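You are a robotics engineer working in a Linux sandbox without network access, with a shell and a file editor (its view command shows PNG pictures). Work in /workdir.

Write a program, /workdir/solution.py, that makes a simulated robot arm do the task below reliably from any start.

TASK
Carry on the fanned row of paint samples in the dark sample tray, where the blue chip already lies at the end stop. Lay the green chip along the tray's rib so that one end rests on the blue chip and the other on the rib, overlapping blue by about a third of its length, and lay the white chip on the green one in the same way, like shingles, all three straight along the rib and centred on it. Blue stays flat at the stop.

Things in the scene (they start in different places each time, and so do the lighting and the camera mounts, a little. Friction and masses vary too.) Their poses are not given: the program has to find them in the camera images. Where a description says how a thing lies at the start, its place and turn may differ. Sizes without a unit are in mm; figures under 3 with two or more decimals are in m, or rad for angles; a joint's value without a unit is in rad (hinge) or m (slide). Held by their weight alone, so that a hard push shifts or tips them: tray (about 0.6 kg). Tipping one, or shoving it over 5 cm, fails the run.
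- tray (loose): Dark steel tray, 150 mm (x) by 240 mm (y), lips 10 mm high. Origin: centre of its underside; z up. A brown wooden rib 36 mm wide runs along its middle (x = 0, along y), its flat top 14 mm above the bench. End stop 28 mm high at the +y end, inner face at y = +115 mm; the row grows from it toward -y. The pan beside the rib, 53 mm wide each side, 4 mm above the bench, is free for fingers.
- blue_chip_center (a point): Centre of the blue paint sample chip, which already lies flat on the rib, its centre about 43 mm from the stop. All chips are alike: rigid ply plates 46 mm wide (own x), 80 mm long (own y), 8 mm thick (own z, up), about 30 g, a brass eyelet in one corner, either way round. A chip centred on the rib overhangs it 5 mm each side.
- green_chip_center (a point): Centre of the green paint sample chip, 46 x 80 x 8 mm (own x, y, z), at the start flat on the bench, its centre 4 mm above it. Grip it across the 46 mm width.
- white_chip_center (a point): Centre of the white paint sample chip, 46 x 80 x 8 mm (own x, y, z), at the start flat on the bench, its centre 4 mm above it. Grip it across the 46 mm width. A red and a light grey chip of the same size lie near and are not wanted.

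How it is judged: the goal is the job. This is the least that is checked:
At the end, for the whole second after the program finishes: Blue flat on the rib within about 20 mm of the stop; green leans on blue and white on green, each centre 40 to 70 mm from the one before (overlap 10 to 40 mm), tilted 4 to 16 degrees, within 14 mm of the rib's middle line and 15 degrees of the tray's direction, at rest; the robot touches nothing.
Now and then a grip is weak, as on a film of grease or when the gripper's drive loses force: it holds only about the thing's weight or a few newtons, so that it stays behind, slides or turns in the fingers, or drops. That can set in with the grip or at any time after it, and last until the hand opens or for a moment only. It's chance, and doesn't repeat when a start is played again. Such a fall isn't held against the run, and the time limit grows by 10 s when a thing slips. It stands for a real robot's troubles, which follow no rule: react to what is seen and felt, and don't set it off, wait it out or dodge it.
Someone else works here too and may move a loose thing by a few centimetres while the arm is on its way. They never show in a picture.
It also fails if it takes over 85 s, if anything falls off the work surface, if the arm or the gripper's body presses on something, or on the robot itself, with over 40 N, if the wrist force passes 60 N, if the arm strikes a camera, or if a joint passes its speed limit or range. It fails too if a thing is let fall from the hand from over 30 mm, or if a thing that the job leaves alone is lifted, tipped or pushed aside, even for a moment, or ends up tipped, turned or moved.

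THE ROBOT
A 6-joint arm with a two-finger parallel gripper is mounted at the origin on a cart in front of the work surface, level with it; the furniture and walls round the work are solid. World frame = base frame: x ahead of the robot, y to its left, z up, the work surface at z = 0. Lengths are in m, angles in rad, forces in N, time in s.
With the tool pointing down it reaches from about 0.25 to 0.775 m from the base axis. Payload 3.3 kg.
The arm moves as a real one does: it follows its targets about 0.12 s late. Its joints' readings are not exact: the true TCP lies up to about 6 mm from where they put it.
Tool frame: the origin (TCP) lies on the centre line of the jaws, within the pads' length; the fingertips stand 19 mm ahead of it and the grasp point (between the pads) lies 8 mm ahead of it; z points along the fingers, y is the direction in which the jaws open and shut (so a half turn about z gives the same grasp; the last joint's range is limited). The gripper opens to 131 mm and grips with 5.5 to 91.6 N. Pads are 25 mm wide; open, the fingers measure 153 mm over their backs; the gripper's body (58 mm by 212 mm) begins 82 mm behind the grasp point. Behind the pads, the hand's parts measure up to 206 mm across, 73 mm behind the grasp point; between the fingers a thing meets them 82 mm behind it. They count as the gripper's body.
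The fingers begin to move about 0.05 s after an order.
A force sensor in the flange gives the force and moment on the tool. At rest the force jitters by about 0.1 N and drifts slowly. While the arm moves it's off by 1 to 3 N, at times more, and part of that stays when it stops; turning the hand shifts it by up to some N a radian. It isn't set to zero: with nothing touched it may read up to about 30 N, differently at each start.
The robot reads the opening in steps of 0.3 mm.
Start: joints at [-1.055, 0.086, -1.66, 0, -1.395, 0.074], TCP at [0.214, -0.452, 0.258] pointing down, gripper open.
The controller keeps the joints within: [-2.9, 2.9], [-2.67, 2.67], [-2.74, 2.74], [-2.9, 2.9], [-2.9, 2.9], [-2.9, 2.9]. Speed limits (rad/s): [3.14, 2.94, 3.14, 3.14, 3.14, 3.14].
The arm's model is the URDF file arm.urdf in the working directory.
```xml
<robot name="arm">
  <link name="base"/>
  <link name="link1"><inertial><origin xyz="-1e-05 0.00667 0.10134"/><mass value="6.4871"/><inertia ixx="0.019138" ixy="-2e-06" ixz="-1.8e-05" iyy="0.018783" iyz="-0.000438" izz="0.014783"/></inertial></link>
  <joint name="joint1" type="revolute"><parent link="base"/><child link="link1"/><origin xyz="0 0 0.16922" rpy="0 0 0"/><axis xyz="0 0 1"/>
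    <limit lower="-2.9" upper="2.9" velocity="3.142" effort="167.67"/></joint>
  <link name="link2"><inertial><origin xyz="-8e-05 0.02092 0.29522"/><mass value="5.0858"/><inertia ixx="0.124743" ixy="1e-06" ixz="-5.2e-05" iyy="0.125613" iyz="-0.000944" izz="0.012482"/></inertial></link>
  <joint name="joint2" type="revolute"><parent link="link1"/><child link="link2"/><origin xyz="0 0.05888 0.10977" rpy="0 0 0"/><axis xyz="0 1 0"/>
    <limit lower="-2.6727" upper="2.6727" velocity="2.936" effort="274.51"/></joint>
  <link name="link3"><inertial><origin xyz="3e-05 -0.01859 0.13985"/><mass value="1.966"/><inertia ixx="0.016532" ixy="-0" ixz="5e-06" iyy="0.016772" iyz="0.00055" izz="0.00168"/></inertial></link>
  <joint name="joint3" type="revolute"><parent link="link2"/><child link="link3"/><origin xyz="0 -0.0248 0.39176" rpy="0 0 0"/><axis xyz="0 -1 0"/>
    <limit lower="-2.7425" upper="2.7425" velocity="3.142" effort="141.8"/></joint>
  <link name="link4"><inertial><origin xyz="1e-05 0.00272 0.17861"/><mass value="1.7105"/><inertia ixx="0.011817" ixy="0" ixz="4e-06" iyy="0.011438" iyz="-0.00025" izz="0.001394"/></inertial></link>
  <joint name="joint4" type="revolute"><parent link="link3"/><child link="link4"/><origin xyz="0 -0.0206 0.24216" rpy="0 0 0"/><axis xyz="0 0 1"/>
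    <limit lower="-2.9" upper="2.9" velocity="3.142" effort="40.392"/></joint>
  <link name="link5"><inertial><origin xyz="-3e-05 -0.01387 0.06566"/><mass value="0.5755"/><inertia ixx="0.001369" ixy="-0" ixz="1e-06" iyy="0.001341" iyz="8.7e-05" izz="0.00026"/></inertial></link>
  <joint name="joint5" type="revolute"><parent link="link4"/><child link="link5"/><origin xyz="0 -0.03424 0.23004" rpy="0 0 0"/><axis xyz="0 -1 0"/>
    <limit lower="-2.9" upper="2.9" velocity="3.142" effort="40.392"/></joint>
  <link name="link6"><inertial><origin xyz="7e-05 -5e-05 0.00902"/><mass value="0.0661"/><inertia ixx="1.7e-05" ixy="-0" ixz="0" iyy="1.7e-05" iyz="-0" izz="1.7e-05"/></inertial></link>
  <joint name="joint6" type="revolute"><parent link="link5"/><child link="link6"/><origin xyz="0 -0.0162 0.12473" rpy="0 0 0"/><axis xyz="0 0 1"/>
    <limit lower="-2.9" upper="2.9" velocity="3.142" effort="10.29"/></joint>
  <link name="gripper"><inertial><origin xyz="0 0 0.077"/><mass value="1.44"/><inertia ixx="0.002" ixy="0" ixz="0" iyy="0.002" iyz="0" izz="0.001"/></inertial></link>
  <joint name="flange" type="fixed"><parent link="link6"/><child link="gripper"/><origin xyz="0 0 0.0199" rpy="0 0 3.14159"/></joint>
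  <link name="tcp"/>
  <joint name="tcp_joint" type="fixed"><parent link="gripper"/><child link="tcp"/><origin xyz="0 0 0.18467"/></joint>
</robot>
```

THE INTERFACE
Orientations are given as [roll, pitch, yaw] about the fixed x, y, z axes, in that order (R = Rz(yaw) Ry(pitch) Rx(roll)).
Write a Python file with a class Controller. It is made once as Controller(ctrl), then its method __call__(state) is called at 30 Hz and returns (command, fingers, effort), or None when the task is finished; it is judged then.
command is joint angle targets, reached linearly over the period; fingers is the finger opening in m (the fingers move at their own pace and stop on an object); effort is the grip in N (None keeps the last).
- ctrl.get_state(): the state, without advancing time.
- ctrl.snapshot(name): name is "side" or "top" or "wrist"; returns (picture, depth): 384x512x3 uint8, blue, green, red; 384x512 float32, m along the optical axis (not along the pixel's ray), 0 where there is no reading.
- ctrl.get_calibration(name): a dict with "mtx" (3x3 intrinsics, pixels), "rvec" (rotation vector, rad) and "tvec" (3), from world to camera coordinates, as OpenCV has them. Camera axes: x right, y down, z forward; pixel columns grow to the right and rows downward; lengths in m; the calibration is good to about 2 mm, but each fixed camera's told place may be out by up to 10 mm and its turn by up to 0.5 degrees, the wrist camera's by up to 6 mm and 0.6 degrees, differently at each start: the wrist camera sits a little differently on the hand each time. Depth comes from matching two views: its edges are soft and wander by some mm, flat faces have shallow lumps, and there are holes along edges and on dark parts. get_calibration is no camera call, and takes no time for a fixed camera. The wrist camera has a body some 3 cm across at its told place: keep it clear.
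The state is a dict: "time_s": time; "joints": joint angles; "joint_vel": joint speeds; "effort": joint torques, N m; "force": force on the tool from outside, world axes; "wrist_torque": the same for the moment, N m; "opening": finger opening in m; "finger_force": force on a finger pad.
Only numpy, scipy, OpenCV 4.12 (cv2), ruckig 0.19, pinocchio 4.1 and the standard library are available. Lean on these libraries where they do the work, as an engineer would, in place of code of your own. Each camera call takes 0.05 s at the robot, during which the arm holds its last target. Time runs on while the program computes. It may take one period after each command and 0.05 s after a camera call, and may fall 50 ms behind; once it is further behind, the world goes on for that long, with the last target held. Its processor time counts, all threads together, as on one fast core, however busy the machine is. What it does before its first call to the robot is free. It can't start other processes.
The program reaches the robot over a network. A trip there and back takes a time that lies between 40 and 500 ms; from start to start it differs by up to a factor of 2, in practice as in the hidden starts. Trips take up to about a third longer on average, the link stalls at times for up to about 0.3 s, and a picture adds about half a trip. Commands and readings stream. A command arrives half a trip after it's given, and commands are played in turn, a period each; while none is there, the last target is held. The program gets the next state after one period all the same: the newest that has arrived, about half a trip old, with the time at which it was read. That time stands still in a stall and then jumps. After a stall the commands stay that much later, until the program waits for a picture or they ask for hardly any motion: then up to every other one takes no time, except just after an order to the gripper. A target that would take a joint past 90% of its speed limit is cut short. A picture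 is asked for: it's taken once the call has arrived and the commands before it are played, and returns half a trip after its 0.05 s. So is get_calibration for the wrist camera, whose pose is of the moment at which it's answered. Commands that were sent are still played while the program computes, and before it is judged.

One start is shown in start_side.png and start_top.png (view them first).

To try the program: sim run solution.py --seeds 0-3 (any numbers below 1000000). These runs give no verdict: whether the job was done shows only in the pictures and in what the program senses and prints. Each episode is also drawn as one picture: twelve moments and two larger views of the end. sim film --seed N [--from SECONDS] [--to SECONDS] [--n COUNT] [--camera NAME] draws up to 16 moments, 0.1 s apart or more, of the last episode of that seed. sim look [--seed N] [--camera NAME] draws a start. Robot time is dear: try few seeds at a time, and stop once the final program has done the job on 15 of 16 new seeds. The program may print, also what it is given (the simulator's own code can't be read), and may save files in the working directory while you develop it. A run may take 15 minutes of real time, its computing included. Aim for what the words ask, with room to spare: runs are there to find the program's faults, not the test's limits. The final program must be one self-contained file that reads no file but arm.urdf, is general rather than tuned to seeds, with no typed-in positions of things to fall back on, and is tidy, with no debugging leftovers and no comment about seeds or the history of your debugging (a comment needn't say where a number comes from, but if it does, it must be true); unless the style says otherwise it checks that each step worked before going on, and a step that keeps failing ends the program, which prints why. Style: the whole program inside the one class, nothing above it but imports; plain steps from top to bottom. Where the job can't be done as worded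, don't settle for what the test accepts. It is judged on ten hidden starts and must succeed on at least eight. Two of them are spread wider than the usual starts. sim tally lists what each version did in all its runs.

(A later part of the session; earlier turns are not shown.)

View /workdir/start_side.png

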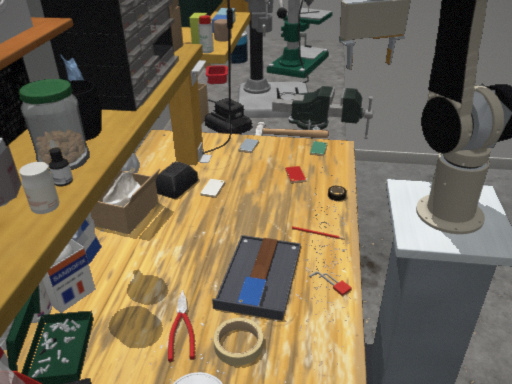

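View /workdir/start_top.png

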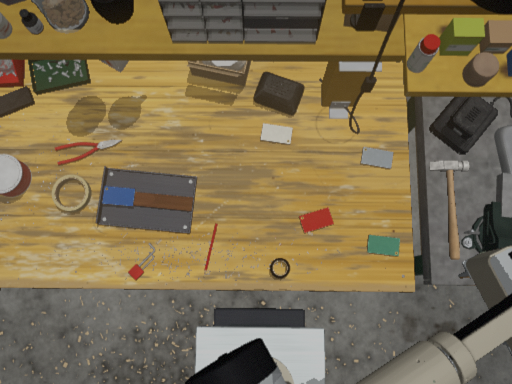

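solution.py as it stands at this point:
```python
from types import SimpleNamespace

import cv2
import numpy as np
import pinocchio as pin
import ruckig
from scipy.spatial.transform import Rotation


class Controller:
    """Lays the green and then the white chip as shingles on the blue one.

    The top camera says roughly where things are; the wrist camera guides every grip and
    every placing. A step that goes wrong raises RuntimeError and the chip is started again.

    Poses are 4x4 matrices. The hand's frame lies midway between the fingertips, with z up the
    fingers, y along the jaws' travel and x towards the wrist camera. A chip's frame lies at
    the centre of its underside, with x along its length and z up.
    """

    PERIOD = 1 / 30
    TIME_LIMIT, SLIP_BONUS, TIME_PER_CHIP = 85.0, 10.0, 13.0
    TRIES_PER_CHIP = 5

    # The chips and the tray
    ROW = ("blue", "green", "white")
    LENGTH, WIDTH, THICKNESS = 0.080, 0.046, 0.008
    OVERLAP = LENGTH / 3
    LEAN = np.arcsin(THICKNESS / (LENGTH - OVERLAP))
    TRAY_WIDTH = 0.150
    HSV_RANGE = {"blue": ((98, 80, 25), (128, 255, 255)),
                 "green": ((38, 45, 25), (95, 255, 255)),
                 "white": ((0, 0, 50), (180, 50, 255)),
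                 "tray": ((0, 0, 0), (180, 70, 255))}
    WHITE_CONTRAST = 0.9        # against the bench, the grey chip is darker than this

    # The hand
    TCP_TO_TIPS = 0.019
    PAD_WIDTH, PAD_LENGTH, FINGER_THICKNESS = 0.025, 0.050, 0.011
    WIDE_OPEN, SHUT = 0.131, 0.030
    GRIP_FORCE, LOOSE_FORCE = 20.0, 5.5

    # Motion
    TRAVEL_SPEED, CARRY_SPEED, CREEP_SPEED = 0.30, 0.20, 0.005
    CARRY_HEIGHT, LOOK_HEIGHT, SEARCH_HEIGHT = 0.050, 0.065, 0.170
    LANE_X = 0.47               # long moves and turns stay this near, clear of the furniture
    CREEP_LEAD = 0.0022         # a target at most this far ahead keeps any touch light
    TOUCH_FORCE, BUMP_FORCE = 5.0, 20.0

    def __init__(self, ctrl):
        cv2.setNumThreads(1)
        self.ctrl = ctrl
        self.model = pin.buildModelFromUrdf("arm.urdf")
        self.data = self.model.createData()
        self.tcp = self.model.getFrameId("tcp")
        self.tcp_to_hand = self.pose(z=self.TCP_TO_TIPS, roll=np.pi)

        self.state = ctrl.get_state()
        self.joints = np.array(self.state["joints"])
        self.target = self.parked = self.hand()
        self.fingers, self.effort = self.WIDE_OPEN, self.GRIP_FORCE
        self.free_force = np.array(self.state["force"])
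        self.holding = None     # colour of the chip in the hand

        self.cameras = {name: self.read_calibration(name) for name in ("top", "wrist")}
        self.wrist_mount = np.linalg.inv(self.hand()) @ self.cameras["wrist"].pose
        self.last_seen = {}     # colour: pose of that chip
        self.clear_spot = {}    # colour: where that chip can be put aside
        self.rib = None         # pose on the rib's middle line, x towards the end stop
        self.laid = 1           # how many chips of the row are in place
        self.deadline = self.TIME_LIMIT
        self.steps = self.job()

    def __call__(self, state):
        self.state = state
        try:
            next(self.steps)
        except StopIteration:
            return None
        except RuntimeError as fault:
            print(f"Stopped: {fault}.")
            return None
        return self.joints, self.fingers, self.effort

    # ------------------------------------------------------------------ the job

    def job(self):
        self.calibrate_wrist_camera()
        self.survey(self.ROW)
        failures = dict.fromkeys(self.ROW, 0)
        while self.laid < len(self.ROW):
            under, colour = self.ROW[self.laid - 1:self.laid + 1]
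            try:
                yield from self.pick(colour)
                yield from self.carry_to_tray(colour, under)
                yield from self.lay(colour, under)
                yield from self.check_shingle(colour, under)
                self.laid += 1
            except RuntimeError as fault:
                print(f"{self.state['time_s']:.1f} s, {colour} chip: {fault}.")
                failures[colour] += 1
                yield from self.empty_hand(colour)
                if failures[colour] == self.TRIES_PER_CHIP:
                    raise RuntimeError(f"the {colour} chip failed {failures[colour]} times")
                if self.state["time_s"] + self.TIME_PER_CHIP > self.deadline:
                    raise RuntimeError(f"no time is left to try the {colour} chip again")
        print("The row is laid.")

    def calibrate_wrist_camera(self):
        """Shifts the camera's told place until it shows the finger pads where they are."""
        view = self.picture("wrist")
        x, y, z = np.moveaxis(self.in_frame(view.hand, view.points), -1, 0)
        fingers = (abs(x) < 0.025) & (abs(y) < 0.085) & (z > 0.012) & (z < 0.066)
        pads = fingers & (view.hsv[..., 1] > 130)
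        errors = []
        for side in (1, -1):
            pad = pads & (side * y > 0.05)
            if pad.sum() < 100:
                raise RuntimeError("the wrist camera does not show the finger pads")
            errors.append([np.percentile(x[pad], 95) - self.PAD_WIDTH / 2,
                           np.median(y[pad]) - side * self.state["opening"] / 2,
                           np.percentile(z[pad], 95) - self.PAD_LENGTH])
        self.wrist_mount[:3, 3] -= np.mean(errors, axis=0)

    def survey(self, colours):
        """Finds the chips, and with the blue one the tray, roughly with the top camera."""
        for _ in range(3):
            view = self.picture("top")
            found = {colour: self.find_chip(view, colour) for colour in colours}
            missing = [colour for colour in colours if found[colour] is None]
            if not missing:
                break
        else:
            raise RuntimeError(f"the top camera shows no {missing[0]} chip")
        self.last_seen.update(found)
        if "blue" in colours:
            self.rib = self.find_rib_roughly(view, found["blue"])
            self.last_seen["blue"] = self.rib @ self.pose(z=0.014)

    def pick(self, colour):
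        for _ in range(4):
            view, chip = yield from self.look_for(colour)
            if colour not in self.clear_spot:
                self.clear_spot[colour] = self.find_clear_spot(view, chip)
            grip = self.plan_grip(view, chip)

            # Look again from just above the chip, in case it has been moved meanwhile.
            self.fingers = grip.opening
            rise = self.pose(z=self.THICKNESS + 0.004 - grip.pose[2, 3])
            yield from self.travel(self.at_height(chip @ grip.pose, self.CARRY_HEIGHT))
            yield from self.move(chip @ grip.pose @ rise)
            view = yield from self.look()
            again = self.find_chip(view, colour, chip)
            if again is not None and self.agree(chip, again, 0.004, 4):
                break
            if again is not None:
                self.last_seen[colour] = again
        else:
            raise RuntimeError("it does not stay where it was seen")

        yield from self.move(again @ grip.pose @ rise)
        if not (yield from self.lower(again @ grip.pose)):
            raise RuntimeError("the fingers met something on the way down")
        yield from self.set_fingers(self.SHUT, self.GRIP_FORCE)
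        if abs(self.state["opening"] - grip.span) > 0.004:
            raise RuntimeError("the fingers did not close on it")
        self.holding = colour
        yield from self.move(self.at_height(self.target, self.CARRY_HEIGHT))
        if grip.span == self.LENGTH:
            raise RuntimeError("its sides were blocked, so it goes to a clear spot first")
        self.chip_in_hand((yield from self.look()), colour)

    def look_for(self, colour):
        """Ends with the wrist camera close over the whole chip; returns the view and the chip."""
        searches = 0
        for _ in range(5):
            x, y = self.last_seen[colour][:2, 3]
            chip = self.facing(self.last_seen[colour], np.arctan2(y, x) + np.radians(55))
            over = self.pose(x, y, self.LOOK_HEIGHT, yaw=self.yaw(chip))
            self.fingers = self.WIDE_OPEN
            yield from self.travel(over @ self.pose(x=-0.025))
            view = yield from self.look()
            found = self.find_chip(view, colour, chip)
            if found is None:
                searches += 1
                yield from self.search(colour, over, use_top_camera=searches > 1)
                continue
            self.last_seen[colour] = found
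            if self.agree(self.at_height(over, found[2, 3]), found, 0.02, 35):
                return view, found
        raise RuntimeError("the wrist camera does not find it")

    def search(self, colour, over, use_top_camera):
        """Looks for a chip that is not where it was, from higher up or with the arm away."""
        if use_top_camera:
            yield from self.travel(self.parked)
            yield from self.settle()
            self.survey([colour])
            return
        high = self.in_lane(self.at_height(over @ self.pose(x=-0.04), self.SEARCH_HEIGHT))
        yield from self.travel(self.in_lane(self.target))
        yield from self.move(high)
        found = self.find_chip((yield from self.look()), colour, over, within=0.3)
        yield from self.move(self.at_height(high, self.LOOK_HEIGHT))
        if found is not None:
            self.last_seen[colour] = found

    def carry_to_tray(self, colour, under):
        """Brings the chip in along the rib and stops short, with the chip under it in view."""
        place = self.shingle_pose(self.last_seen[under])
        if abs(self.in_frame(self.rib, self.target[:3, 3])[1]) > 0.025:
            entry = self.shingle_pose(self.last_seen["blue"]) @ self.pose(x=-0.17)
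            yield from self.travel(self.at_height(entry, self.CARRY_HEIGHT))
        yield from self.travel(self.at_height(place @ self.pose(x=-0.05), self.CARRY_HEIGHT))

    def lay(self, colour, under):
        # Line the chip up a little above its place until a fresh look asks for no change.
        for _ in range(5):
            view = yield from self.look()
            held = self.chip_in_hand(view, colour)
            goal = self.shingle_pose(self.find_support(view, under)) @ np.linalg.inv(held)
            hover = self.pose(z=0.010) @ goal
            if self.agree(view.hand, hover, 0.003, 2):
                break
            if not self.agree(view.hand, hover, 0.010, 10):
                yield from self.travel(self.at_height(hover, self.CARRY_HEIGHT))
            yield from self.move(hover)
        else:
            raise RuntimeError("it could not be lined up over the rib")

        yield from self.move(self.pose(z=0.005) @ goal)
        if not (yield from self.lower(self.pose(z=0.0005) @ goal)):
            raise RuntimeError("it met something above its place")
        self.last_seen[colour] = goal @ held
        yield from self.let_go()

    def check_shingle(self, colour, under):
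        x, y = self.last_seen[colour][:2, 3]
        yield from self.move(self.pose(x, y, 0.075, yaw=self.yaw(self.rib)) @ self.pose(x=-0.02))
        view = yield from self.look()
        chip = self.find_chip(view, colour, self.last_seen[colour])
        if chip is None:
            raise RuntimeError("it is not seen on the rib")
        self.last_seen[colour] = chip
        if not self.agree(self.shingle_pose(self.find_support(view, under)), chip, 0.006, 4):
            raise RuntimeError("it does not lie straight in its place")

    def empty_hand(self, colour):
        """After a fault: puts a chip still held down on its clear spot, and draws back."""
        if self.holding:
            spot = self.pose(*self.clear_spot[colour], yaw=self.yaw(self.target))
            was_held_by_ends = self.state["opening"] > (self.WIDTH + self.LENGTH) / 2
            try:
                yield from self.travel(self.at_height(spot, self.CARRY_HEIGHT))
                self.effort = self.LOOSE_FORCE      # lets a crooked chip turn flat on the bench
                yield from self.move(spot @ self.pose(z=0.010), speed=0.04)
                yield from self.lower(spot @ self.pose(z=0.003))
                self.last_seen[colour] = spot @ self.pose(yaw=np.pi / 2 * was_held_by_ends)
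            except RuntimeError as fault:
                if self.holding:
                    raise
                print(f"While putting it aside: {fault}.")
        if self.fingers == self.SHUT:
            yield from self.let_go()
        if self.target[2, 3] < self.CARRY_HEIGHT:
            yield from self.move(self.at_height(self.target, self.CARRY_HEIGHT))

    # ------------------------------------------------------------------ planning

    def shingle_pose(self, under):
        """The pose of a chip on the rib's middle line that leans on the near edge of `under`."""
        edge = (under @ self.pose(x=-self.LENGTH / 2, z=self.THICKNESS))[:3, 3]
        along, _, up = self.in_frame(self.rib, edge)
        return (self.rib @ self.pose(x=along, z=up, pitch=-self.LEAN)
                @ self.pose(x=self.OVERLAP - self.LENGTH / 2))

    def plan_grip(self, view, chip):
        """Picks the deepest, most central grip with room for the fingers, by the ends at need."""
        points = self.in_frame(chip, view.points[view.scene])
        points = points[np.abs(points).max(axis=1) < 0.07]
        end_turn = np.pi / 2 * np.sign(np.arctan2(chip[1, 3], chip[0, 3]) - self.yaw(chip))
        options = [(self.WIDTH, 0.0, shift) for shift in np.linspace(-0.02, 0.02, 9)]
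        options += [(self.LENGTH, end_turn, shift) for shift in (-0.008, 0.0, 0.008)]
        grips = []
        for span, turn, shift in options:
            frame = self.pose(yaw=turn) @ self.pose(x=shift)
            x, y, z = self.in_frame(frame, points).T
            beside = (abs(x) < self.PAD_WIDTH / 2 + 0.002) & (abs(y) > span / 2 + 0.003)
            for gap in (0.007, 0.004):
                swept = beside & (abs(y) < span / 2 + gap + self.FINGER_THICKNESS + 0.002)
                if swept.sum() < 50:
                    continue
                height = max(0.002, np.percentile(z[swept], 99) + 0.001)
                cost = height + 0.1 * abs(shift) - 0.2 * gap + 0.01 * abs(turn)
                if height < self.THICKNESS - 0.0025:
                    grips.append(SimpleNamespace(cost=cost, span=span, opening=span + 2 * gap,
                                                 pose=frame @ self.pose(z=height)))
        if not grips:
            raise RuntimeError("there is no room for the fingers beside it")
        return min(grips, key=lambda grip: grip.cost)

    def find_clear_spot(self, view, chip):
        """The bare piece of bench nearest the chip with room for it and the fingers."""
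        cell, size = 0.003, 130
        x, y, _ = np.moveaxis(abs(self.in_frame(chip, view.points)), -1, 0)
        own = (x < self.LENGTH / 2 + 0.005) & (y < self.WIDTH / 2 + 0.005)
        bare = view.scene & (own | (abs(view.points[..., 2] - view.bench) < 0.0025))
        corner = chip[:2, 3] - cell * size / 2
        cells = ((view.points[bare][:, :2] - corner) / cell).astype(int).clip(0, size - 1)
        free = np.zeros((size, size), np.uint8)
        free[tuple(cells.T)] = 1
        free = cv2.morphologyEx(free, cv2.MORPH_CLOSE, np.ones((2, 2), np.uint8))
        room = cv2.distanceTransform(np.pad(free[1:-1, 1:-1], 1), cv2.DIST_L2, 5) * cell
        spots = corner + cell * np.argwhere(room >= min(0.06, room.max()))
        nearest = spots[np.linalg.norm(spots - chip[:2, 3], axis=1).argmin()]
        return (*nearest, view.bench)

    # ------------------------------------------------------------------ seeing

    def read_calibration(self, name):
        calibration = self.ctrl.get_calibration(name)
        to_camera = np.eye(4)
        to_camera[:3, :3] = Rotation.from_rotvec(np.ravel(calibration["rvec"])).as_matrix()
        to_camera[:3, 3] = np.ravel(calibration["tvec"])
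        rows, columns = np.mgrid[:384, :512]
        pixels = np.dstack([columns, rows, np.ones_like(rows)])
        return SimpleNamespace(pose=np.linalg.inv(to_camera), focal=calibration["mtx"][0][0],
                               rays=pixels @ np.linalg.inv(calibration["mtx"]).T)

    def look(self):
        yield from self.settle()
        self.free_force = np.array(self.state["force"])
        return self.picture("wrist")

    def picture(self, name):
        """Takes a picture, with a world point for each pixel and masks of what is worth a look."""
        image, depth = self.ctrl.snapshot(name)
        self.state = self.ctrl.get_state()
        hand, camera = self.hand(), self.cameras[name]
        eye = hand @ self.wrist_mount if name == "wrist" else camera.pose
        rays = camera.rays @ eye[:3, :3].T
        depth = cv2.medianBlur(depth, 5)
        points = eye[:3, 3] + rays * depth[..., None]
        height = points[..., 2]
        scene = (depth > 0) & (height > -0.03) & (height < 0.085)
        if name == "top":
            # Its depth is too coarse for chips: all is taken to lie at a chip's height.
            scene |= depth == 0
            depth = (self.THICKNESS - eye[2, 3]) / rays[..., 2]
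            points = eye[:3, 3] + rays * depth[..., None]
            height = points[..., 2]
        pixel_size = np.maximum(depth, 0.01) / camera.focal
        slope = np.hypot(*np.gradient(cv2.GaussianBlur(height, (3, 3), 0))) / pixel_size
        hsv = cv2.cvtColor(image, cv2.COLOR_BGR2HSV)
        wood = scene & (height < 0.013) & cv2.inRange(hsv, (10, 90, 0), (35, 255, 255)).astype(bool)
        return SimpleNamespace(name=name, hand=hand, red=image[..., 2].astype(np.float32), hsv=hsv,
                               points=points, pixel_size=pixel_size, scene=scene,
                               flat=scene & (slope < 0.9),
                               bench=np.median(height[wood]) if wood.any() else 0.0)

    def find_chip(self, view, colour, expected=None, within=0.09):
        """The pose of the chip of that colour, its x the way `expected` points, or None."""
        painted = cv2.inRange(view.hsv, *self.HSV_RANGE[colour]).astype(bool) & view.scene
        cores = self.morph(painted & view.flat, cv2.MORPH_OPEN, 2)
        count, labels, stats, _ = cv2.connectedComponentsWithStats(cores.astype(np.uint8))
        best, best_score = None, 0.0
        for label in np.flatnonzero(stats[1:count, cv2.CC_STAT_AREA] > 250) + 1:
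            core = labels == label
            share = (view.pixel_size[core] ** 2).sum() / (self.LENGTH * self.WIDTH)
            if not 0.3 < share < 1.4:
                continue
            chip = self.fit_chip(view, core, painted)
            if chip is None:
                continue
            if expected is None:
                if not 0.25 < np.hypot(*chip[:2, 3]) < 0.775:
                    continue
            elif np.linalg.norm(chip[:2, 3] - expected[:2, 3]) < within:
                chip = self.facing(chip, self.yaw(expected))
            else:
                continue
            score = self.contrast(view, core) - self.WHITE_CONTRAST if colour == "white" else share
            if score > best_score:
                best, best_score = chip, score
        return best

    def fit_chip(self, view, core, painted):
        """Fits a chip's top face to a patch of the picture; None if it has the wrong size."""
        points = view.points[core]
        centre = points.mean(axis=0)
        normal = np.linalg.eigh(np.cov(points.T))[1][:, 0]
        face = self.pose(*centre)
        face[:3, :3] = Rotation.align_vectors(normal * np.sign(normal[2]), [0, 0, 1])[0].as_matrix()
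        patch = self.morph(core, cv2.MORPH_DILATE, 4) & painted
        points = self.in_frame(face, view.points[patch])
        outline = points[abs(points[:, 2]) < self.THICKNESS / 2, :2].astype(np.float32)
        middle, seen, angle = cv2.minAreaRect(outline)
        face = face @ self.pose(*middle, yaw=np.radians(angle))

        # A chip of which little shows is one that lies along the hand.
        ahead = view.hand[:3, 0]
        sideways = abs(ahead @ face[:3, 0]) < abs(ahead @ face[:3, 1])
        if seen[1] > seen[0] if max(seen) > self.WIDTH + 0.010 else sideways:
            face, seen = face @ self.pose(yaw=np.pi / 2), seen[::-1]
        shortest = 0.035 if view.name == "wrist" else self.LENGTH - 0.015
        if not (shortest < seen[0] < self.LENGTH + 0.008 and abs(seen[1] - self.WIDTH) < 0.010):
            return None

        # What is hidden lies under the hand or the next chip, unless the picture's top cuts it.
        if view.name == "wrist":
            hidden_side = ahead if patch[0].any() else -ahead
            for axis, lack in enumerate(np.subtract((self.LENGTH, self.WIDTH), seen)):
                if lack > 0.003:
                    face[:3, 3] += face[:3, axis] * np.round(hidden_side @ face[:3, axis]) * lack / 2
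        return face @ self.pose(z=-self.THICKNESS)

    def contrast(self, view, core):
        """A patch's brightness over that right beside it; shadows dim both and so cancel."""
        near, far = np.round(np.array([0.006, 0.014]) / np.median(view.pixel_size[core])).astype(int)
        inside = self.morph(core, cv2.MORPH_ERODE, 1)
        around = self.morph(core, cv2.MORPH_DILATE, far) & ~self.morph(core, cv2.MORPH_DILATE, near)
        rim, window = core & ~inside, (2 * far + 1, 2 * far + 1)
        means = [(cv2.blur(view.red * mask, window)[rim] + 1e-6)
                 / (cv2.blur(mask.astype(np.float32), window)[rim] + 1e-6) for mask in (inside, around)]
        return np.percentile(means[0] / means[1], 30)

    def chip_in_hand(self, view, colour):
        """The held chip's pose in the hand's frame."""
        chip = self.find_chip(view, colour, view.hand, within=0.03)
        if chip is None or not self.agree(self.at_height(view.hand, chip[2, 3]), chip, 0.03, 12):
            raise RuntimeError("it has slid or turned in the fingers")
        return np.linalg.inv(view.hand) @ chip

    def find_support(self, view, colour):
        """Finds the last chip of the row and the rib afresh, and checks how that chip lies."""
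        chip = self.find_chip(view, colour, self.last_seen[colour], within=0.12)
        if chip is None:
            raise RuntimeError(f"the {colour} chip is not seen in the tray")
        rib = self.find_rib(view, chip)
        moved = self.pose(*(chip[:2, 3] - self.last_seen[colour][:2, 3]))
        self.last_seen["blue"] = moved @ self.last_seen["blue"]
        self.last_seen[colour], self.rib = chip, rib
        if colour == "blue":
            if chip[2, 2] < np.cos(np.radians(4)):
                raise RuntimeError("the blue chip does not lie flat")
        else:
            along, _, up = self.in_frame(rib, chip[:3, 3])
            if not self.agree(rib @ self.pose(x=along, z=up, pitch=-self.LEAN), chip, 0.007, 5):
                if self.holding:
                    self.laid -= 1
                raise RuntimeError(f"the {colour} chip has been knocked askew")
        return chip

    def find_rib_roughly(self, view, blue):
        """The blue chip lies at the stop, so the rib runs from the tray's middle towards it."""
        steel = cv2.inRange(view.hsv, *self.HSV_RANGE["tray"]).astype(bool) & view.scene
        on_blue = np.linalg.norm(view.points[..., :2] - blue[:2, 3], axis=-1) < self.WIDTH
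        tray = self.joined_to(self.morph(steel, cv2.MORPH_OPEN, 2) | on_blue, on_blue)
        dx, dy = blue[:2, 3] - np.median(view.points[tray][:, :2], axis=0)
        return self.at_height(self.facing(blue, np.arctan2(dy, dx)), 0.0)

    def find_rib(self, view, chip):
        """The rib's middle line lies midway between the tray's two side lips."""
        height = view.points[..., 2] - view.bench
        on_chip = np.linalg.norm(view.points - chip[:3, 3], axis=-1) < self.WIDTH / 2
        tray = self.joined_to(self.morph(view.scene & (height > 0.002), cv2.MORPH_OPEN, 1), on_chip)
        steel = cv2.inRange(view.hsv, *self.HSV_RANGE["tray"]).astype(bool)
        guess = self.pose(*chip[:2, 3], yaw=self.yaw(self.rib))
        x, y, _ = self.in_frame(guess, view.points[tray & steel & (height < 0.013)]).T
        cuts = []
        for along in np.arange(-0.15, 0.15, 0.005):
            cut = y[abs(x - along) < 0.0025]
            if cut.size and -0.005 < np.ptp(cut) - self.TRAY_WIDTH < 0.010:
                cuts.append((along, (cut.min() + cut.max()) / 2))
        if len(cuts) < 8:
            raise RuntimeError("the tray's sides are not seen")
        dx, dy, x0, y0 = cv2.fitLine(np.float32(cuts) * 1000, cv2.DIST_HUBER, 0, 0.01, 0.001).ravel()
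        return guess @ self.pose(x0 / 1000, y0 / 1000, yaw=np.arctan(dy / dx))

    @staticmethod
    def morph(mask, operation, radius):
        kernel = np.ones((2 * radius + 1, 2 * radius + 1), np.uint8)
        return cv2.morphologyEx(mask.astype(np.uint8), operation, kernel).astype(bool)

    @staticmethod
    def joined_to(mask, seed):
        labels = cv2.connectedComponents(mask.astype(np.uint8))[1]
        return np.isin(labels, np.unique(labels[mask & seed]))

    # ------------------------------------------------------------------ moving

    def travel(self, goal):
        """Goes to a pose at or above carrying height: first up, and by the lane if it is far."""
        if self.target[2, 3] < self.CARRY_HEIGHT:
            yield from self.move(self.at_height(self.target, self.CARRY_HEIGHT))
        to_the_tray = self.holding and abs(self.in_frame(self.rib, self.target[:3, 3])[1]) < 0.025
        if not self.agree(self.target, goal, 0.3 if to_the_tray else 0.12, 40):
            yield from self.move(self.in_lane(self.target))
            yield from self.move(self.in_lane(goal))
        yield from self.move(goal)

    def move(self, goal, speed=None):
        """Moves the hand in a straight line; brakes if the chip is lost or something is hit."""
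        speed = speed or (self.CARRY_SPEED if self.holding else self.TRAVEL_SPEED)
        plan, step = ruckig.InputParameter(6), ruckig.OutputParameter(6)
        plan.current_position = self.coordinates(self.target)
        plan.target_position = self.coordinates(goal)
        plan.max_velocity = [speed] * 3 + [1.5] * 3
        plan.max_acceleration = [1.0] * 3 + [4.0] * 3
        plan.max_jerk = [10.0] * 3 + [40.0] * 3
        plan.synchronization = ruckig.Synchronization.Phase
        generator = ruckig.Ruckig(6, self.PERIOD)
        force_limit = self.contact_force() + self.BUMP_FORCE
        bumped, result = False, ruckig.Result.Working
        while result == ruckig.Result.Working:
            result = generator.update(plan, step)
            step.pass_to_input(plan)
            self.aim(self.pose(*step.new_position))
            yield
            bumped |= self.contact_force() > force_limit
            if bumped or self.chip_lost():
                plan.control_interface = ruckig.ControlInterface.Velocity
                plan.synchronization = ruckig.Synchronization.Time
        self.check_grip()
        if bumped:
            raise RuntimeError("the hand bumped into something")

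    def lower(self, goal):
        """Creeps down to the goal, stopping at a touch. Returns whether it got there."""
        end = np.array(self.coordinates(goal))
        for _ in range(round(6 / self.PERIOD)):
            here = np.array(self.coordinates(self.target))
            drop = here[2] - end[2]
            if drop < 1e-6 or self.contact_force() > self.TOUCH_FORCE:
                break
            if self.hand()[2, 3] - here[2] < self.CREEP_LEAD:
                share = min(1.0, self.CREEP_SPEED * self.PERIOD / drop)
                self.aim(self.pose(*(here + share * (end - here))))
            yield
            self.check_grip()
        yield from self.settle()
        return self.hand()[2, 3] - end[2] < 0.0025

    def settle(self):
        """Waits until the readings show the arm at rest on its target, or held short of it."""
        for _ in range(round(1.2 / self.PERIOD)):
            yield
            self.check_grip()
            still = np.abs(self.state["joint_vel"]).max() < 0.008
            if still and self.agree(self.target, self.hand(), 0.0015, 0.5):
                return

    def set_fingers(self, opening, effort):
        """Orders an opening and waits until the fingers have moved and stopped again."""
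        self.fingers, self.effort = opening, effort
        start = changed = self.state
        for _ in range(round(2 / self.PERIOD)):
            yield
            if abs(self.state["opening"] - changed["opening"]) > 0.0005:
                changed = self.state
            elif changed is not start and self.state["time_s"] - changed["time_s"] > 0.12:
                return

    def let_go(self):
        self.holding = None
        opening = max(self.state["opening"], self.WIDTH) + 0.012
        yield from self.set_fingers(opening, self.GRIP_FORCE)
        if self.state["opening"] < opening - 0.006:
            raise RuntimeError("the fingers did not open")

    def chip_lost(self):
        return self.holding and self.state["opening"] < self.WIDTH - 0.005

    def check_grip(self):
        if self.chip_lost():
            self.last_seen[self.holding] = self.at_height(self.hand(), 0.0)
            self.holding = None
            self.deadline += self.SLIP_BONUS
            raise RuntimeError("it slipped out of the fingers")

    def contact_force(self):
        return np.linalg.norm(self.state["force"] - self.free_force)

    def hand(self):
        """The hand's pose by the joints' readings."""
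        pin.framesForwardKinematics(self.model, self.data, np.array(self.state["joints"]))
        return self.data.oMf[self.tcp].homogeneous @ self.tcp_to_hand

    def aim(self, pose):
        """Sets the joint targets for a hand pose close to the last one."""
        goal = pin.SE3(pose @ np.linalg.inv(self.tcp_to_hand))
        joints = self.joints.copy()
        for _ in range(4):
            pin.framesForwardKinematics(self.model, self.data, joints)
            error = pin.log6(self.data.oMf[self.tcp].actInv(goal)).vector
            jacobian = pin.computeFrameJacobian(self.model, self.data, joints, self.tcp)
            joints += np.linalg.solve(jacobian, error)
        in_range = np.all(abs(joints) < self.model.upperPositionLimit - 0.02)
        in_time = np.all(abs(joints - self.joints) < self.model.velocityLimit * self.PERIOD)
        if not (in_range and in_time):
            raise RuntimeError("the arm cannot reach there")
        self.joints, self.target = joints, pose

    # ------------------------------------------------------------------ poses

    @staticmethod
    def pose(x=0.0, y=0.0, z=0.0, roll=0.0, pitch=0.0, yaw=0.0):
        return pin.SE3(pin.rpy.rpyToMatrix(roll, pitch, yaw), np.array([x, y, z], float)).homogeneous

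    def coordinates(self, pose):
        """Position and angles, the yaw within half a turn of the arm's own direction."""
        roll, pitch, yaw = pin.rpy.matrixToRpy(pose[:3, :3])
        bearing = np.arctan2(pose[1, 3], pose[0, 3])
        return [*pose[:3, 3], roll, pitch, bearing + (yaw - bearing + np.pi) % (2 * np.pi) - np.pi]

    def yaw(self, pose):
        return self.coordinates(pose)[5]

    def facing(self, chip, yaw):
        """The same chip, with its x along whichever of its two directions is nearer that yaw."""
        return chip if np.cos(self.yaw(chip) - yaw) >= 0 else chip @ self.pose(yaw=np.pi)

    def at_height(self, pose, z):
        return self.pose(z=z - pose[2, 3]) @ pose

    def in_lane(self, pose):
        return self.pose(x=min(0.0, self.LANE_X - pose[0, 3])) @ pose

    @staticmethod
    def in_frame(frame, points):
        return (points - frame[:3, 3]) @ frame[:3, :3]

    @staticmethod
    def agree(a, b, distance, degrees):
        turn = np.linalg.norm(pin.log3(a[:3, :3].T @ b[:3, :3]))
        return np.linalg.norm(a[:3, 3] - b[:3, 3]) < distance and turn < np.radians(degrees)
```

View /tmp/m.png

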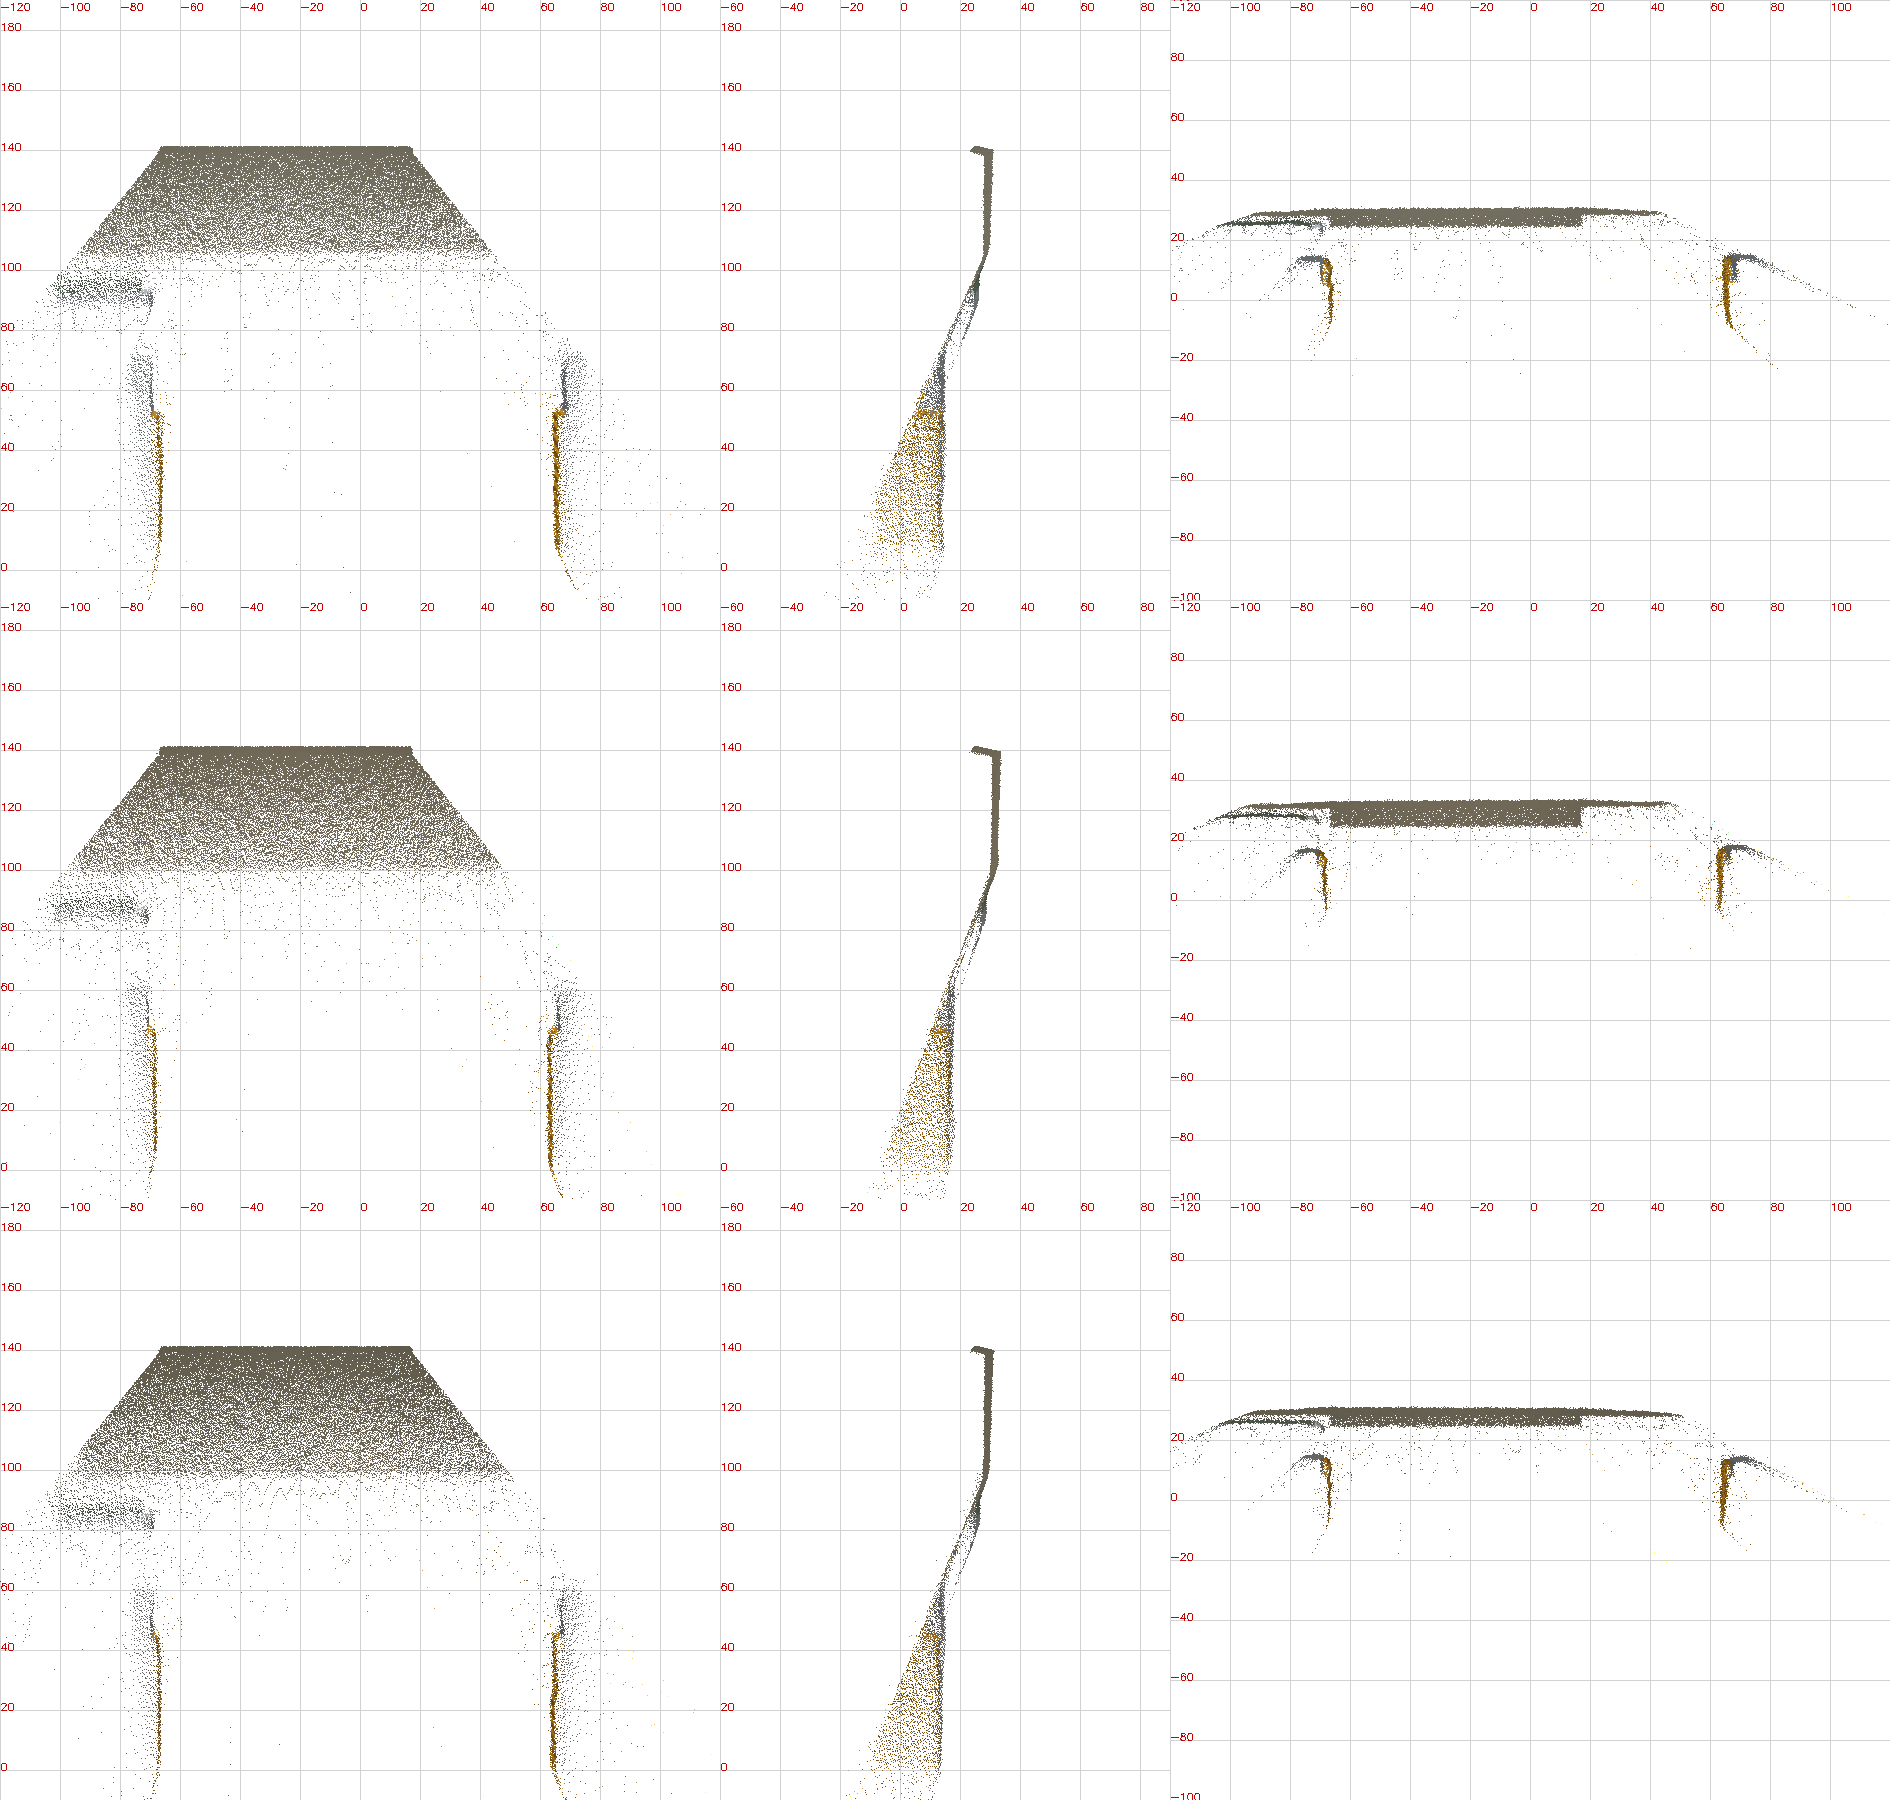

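```bash
cd /workdir; python3 - <<'E'
s=open('/workdir/solution.py').read()
s=s.replace("""        return pin.SE3(pin.rpy.rpyToMatrix(roll, pitch, yaw), np.array([x, y, z], float)).homogeneous
""","""        rotation = pin.rpy.rpyToMatrix(np.array([roll, pitch, yaw], float))
        return pin.SE3(rotation, np.array([x, y, z], float)).homogeneous
""")
s=s.replace("points[np.abs(points).max(axis=1) < 0.07]","points[np.all(abs(points) < (0.07, 0.07, 0.035), axis=1)]")
open('/workdir/solution.py','w').write(s)
E
python3 off.py | tail -n +15; wc solution.py
```

View /tmp/m.png

```text
held 2.2 green [ 444.2 -151.5   44.9   -0.2    0.1   90.9] 0.017 0.009
tray0.06_0.05 3.1 blue [528.8 263.1  17.5   0.1  -0.3  76.9] rib [524.  234.4   0.    0.   -0.   78.2] green [501.6 153.7  49.6  -0.1  -8.6  77.7] 0.02 0.04
tray0_0.05 3.2 blue [528.  261.8  17.3   0.1  -0.2  77.9] rib [528.  254.6   0.    0.   -0.   78.7] green [513.8 212.9  48.9  -0.1  -8.4  78.1] 0.038 0.042
tray0_0.035 3.3 blue [528.3 262.2  17.4   0.2  -0.2  76.9] rib [526.4 248.8   0.    0.   -0.   78.3] green [514.2 212.4  34.6  -0.1  -8.5  78. ] 0.025 0.044
placed 3.4 blue [528.5 262.4  17.7   0.1  -0.6  77.2] rib [528.4 254.7   0.    0.   -0.   78.4] green [517.2 207.9  22.9   0.   -8.5  77.3] 0.028 0.051
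after 3.2 blue [528.2 261.9  17.2   0.1  -0.3  77.6] rib [528.2 254.7   0.    0.   -0.   78.2] green [517.  207.9  22.8   0.   -8.8  77.6] 0.033 0.054
after2 2.7 blue [528.5 262.6  17.2  -0.   -0.   77.6] rib [525.  240.9   0.    0.   -0.   78.3] green [516.6 208.3  22.6   0.1  -8.8  77.6] 0.036 0.032
  637  3400 32088 solution.py
```

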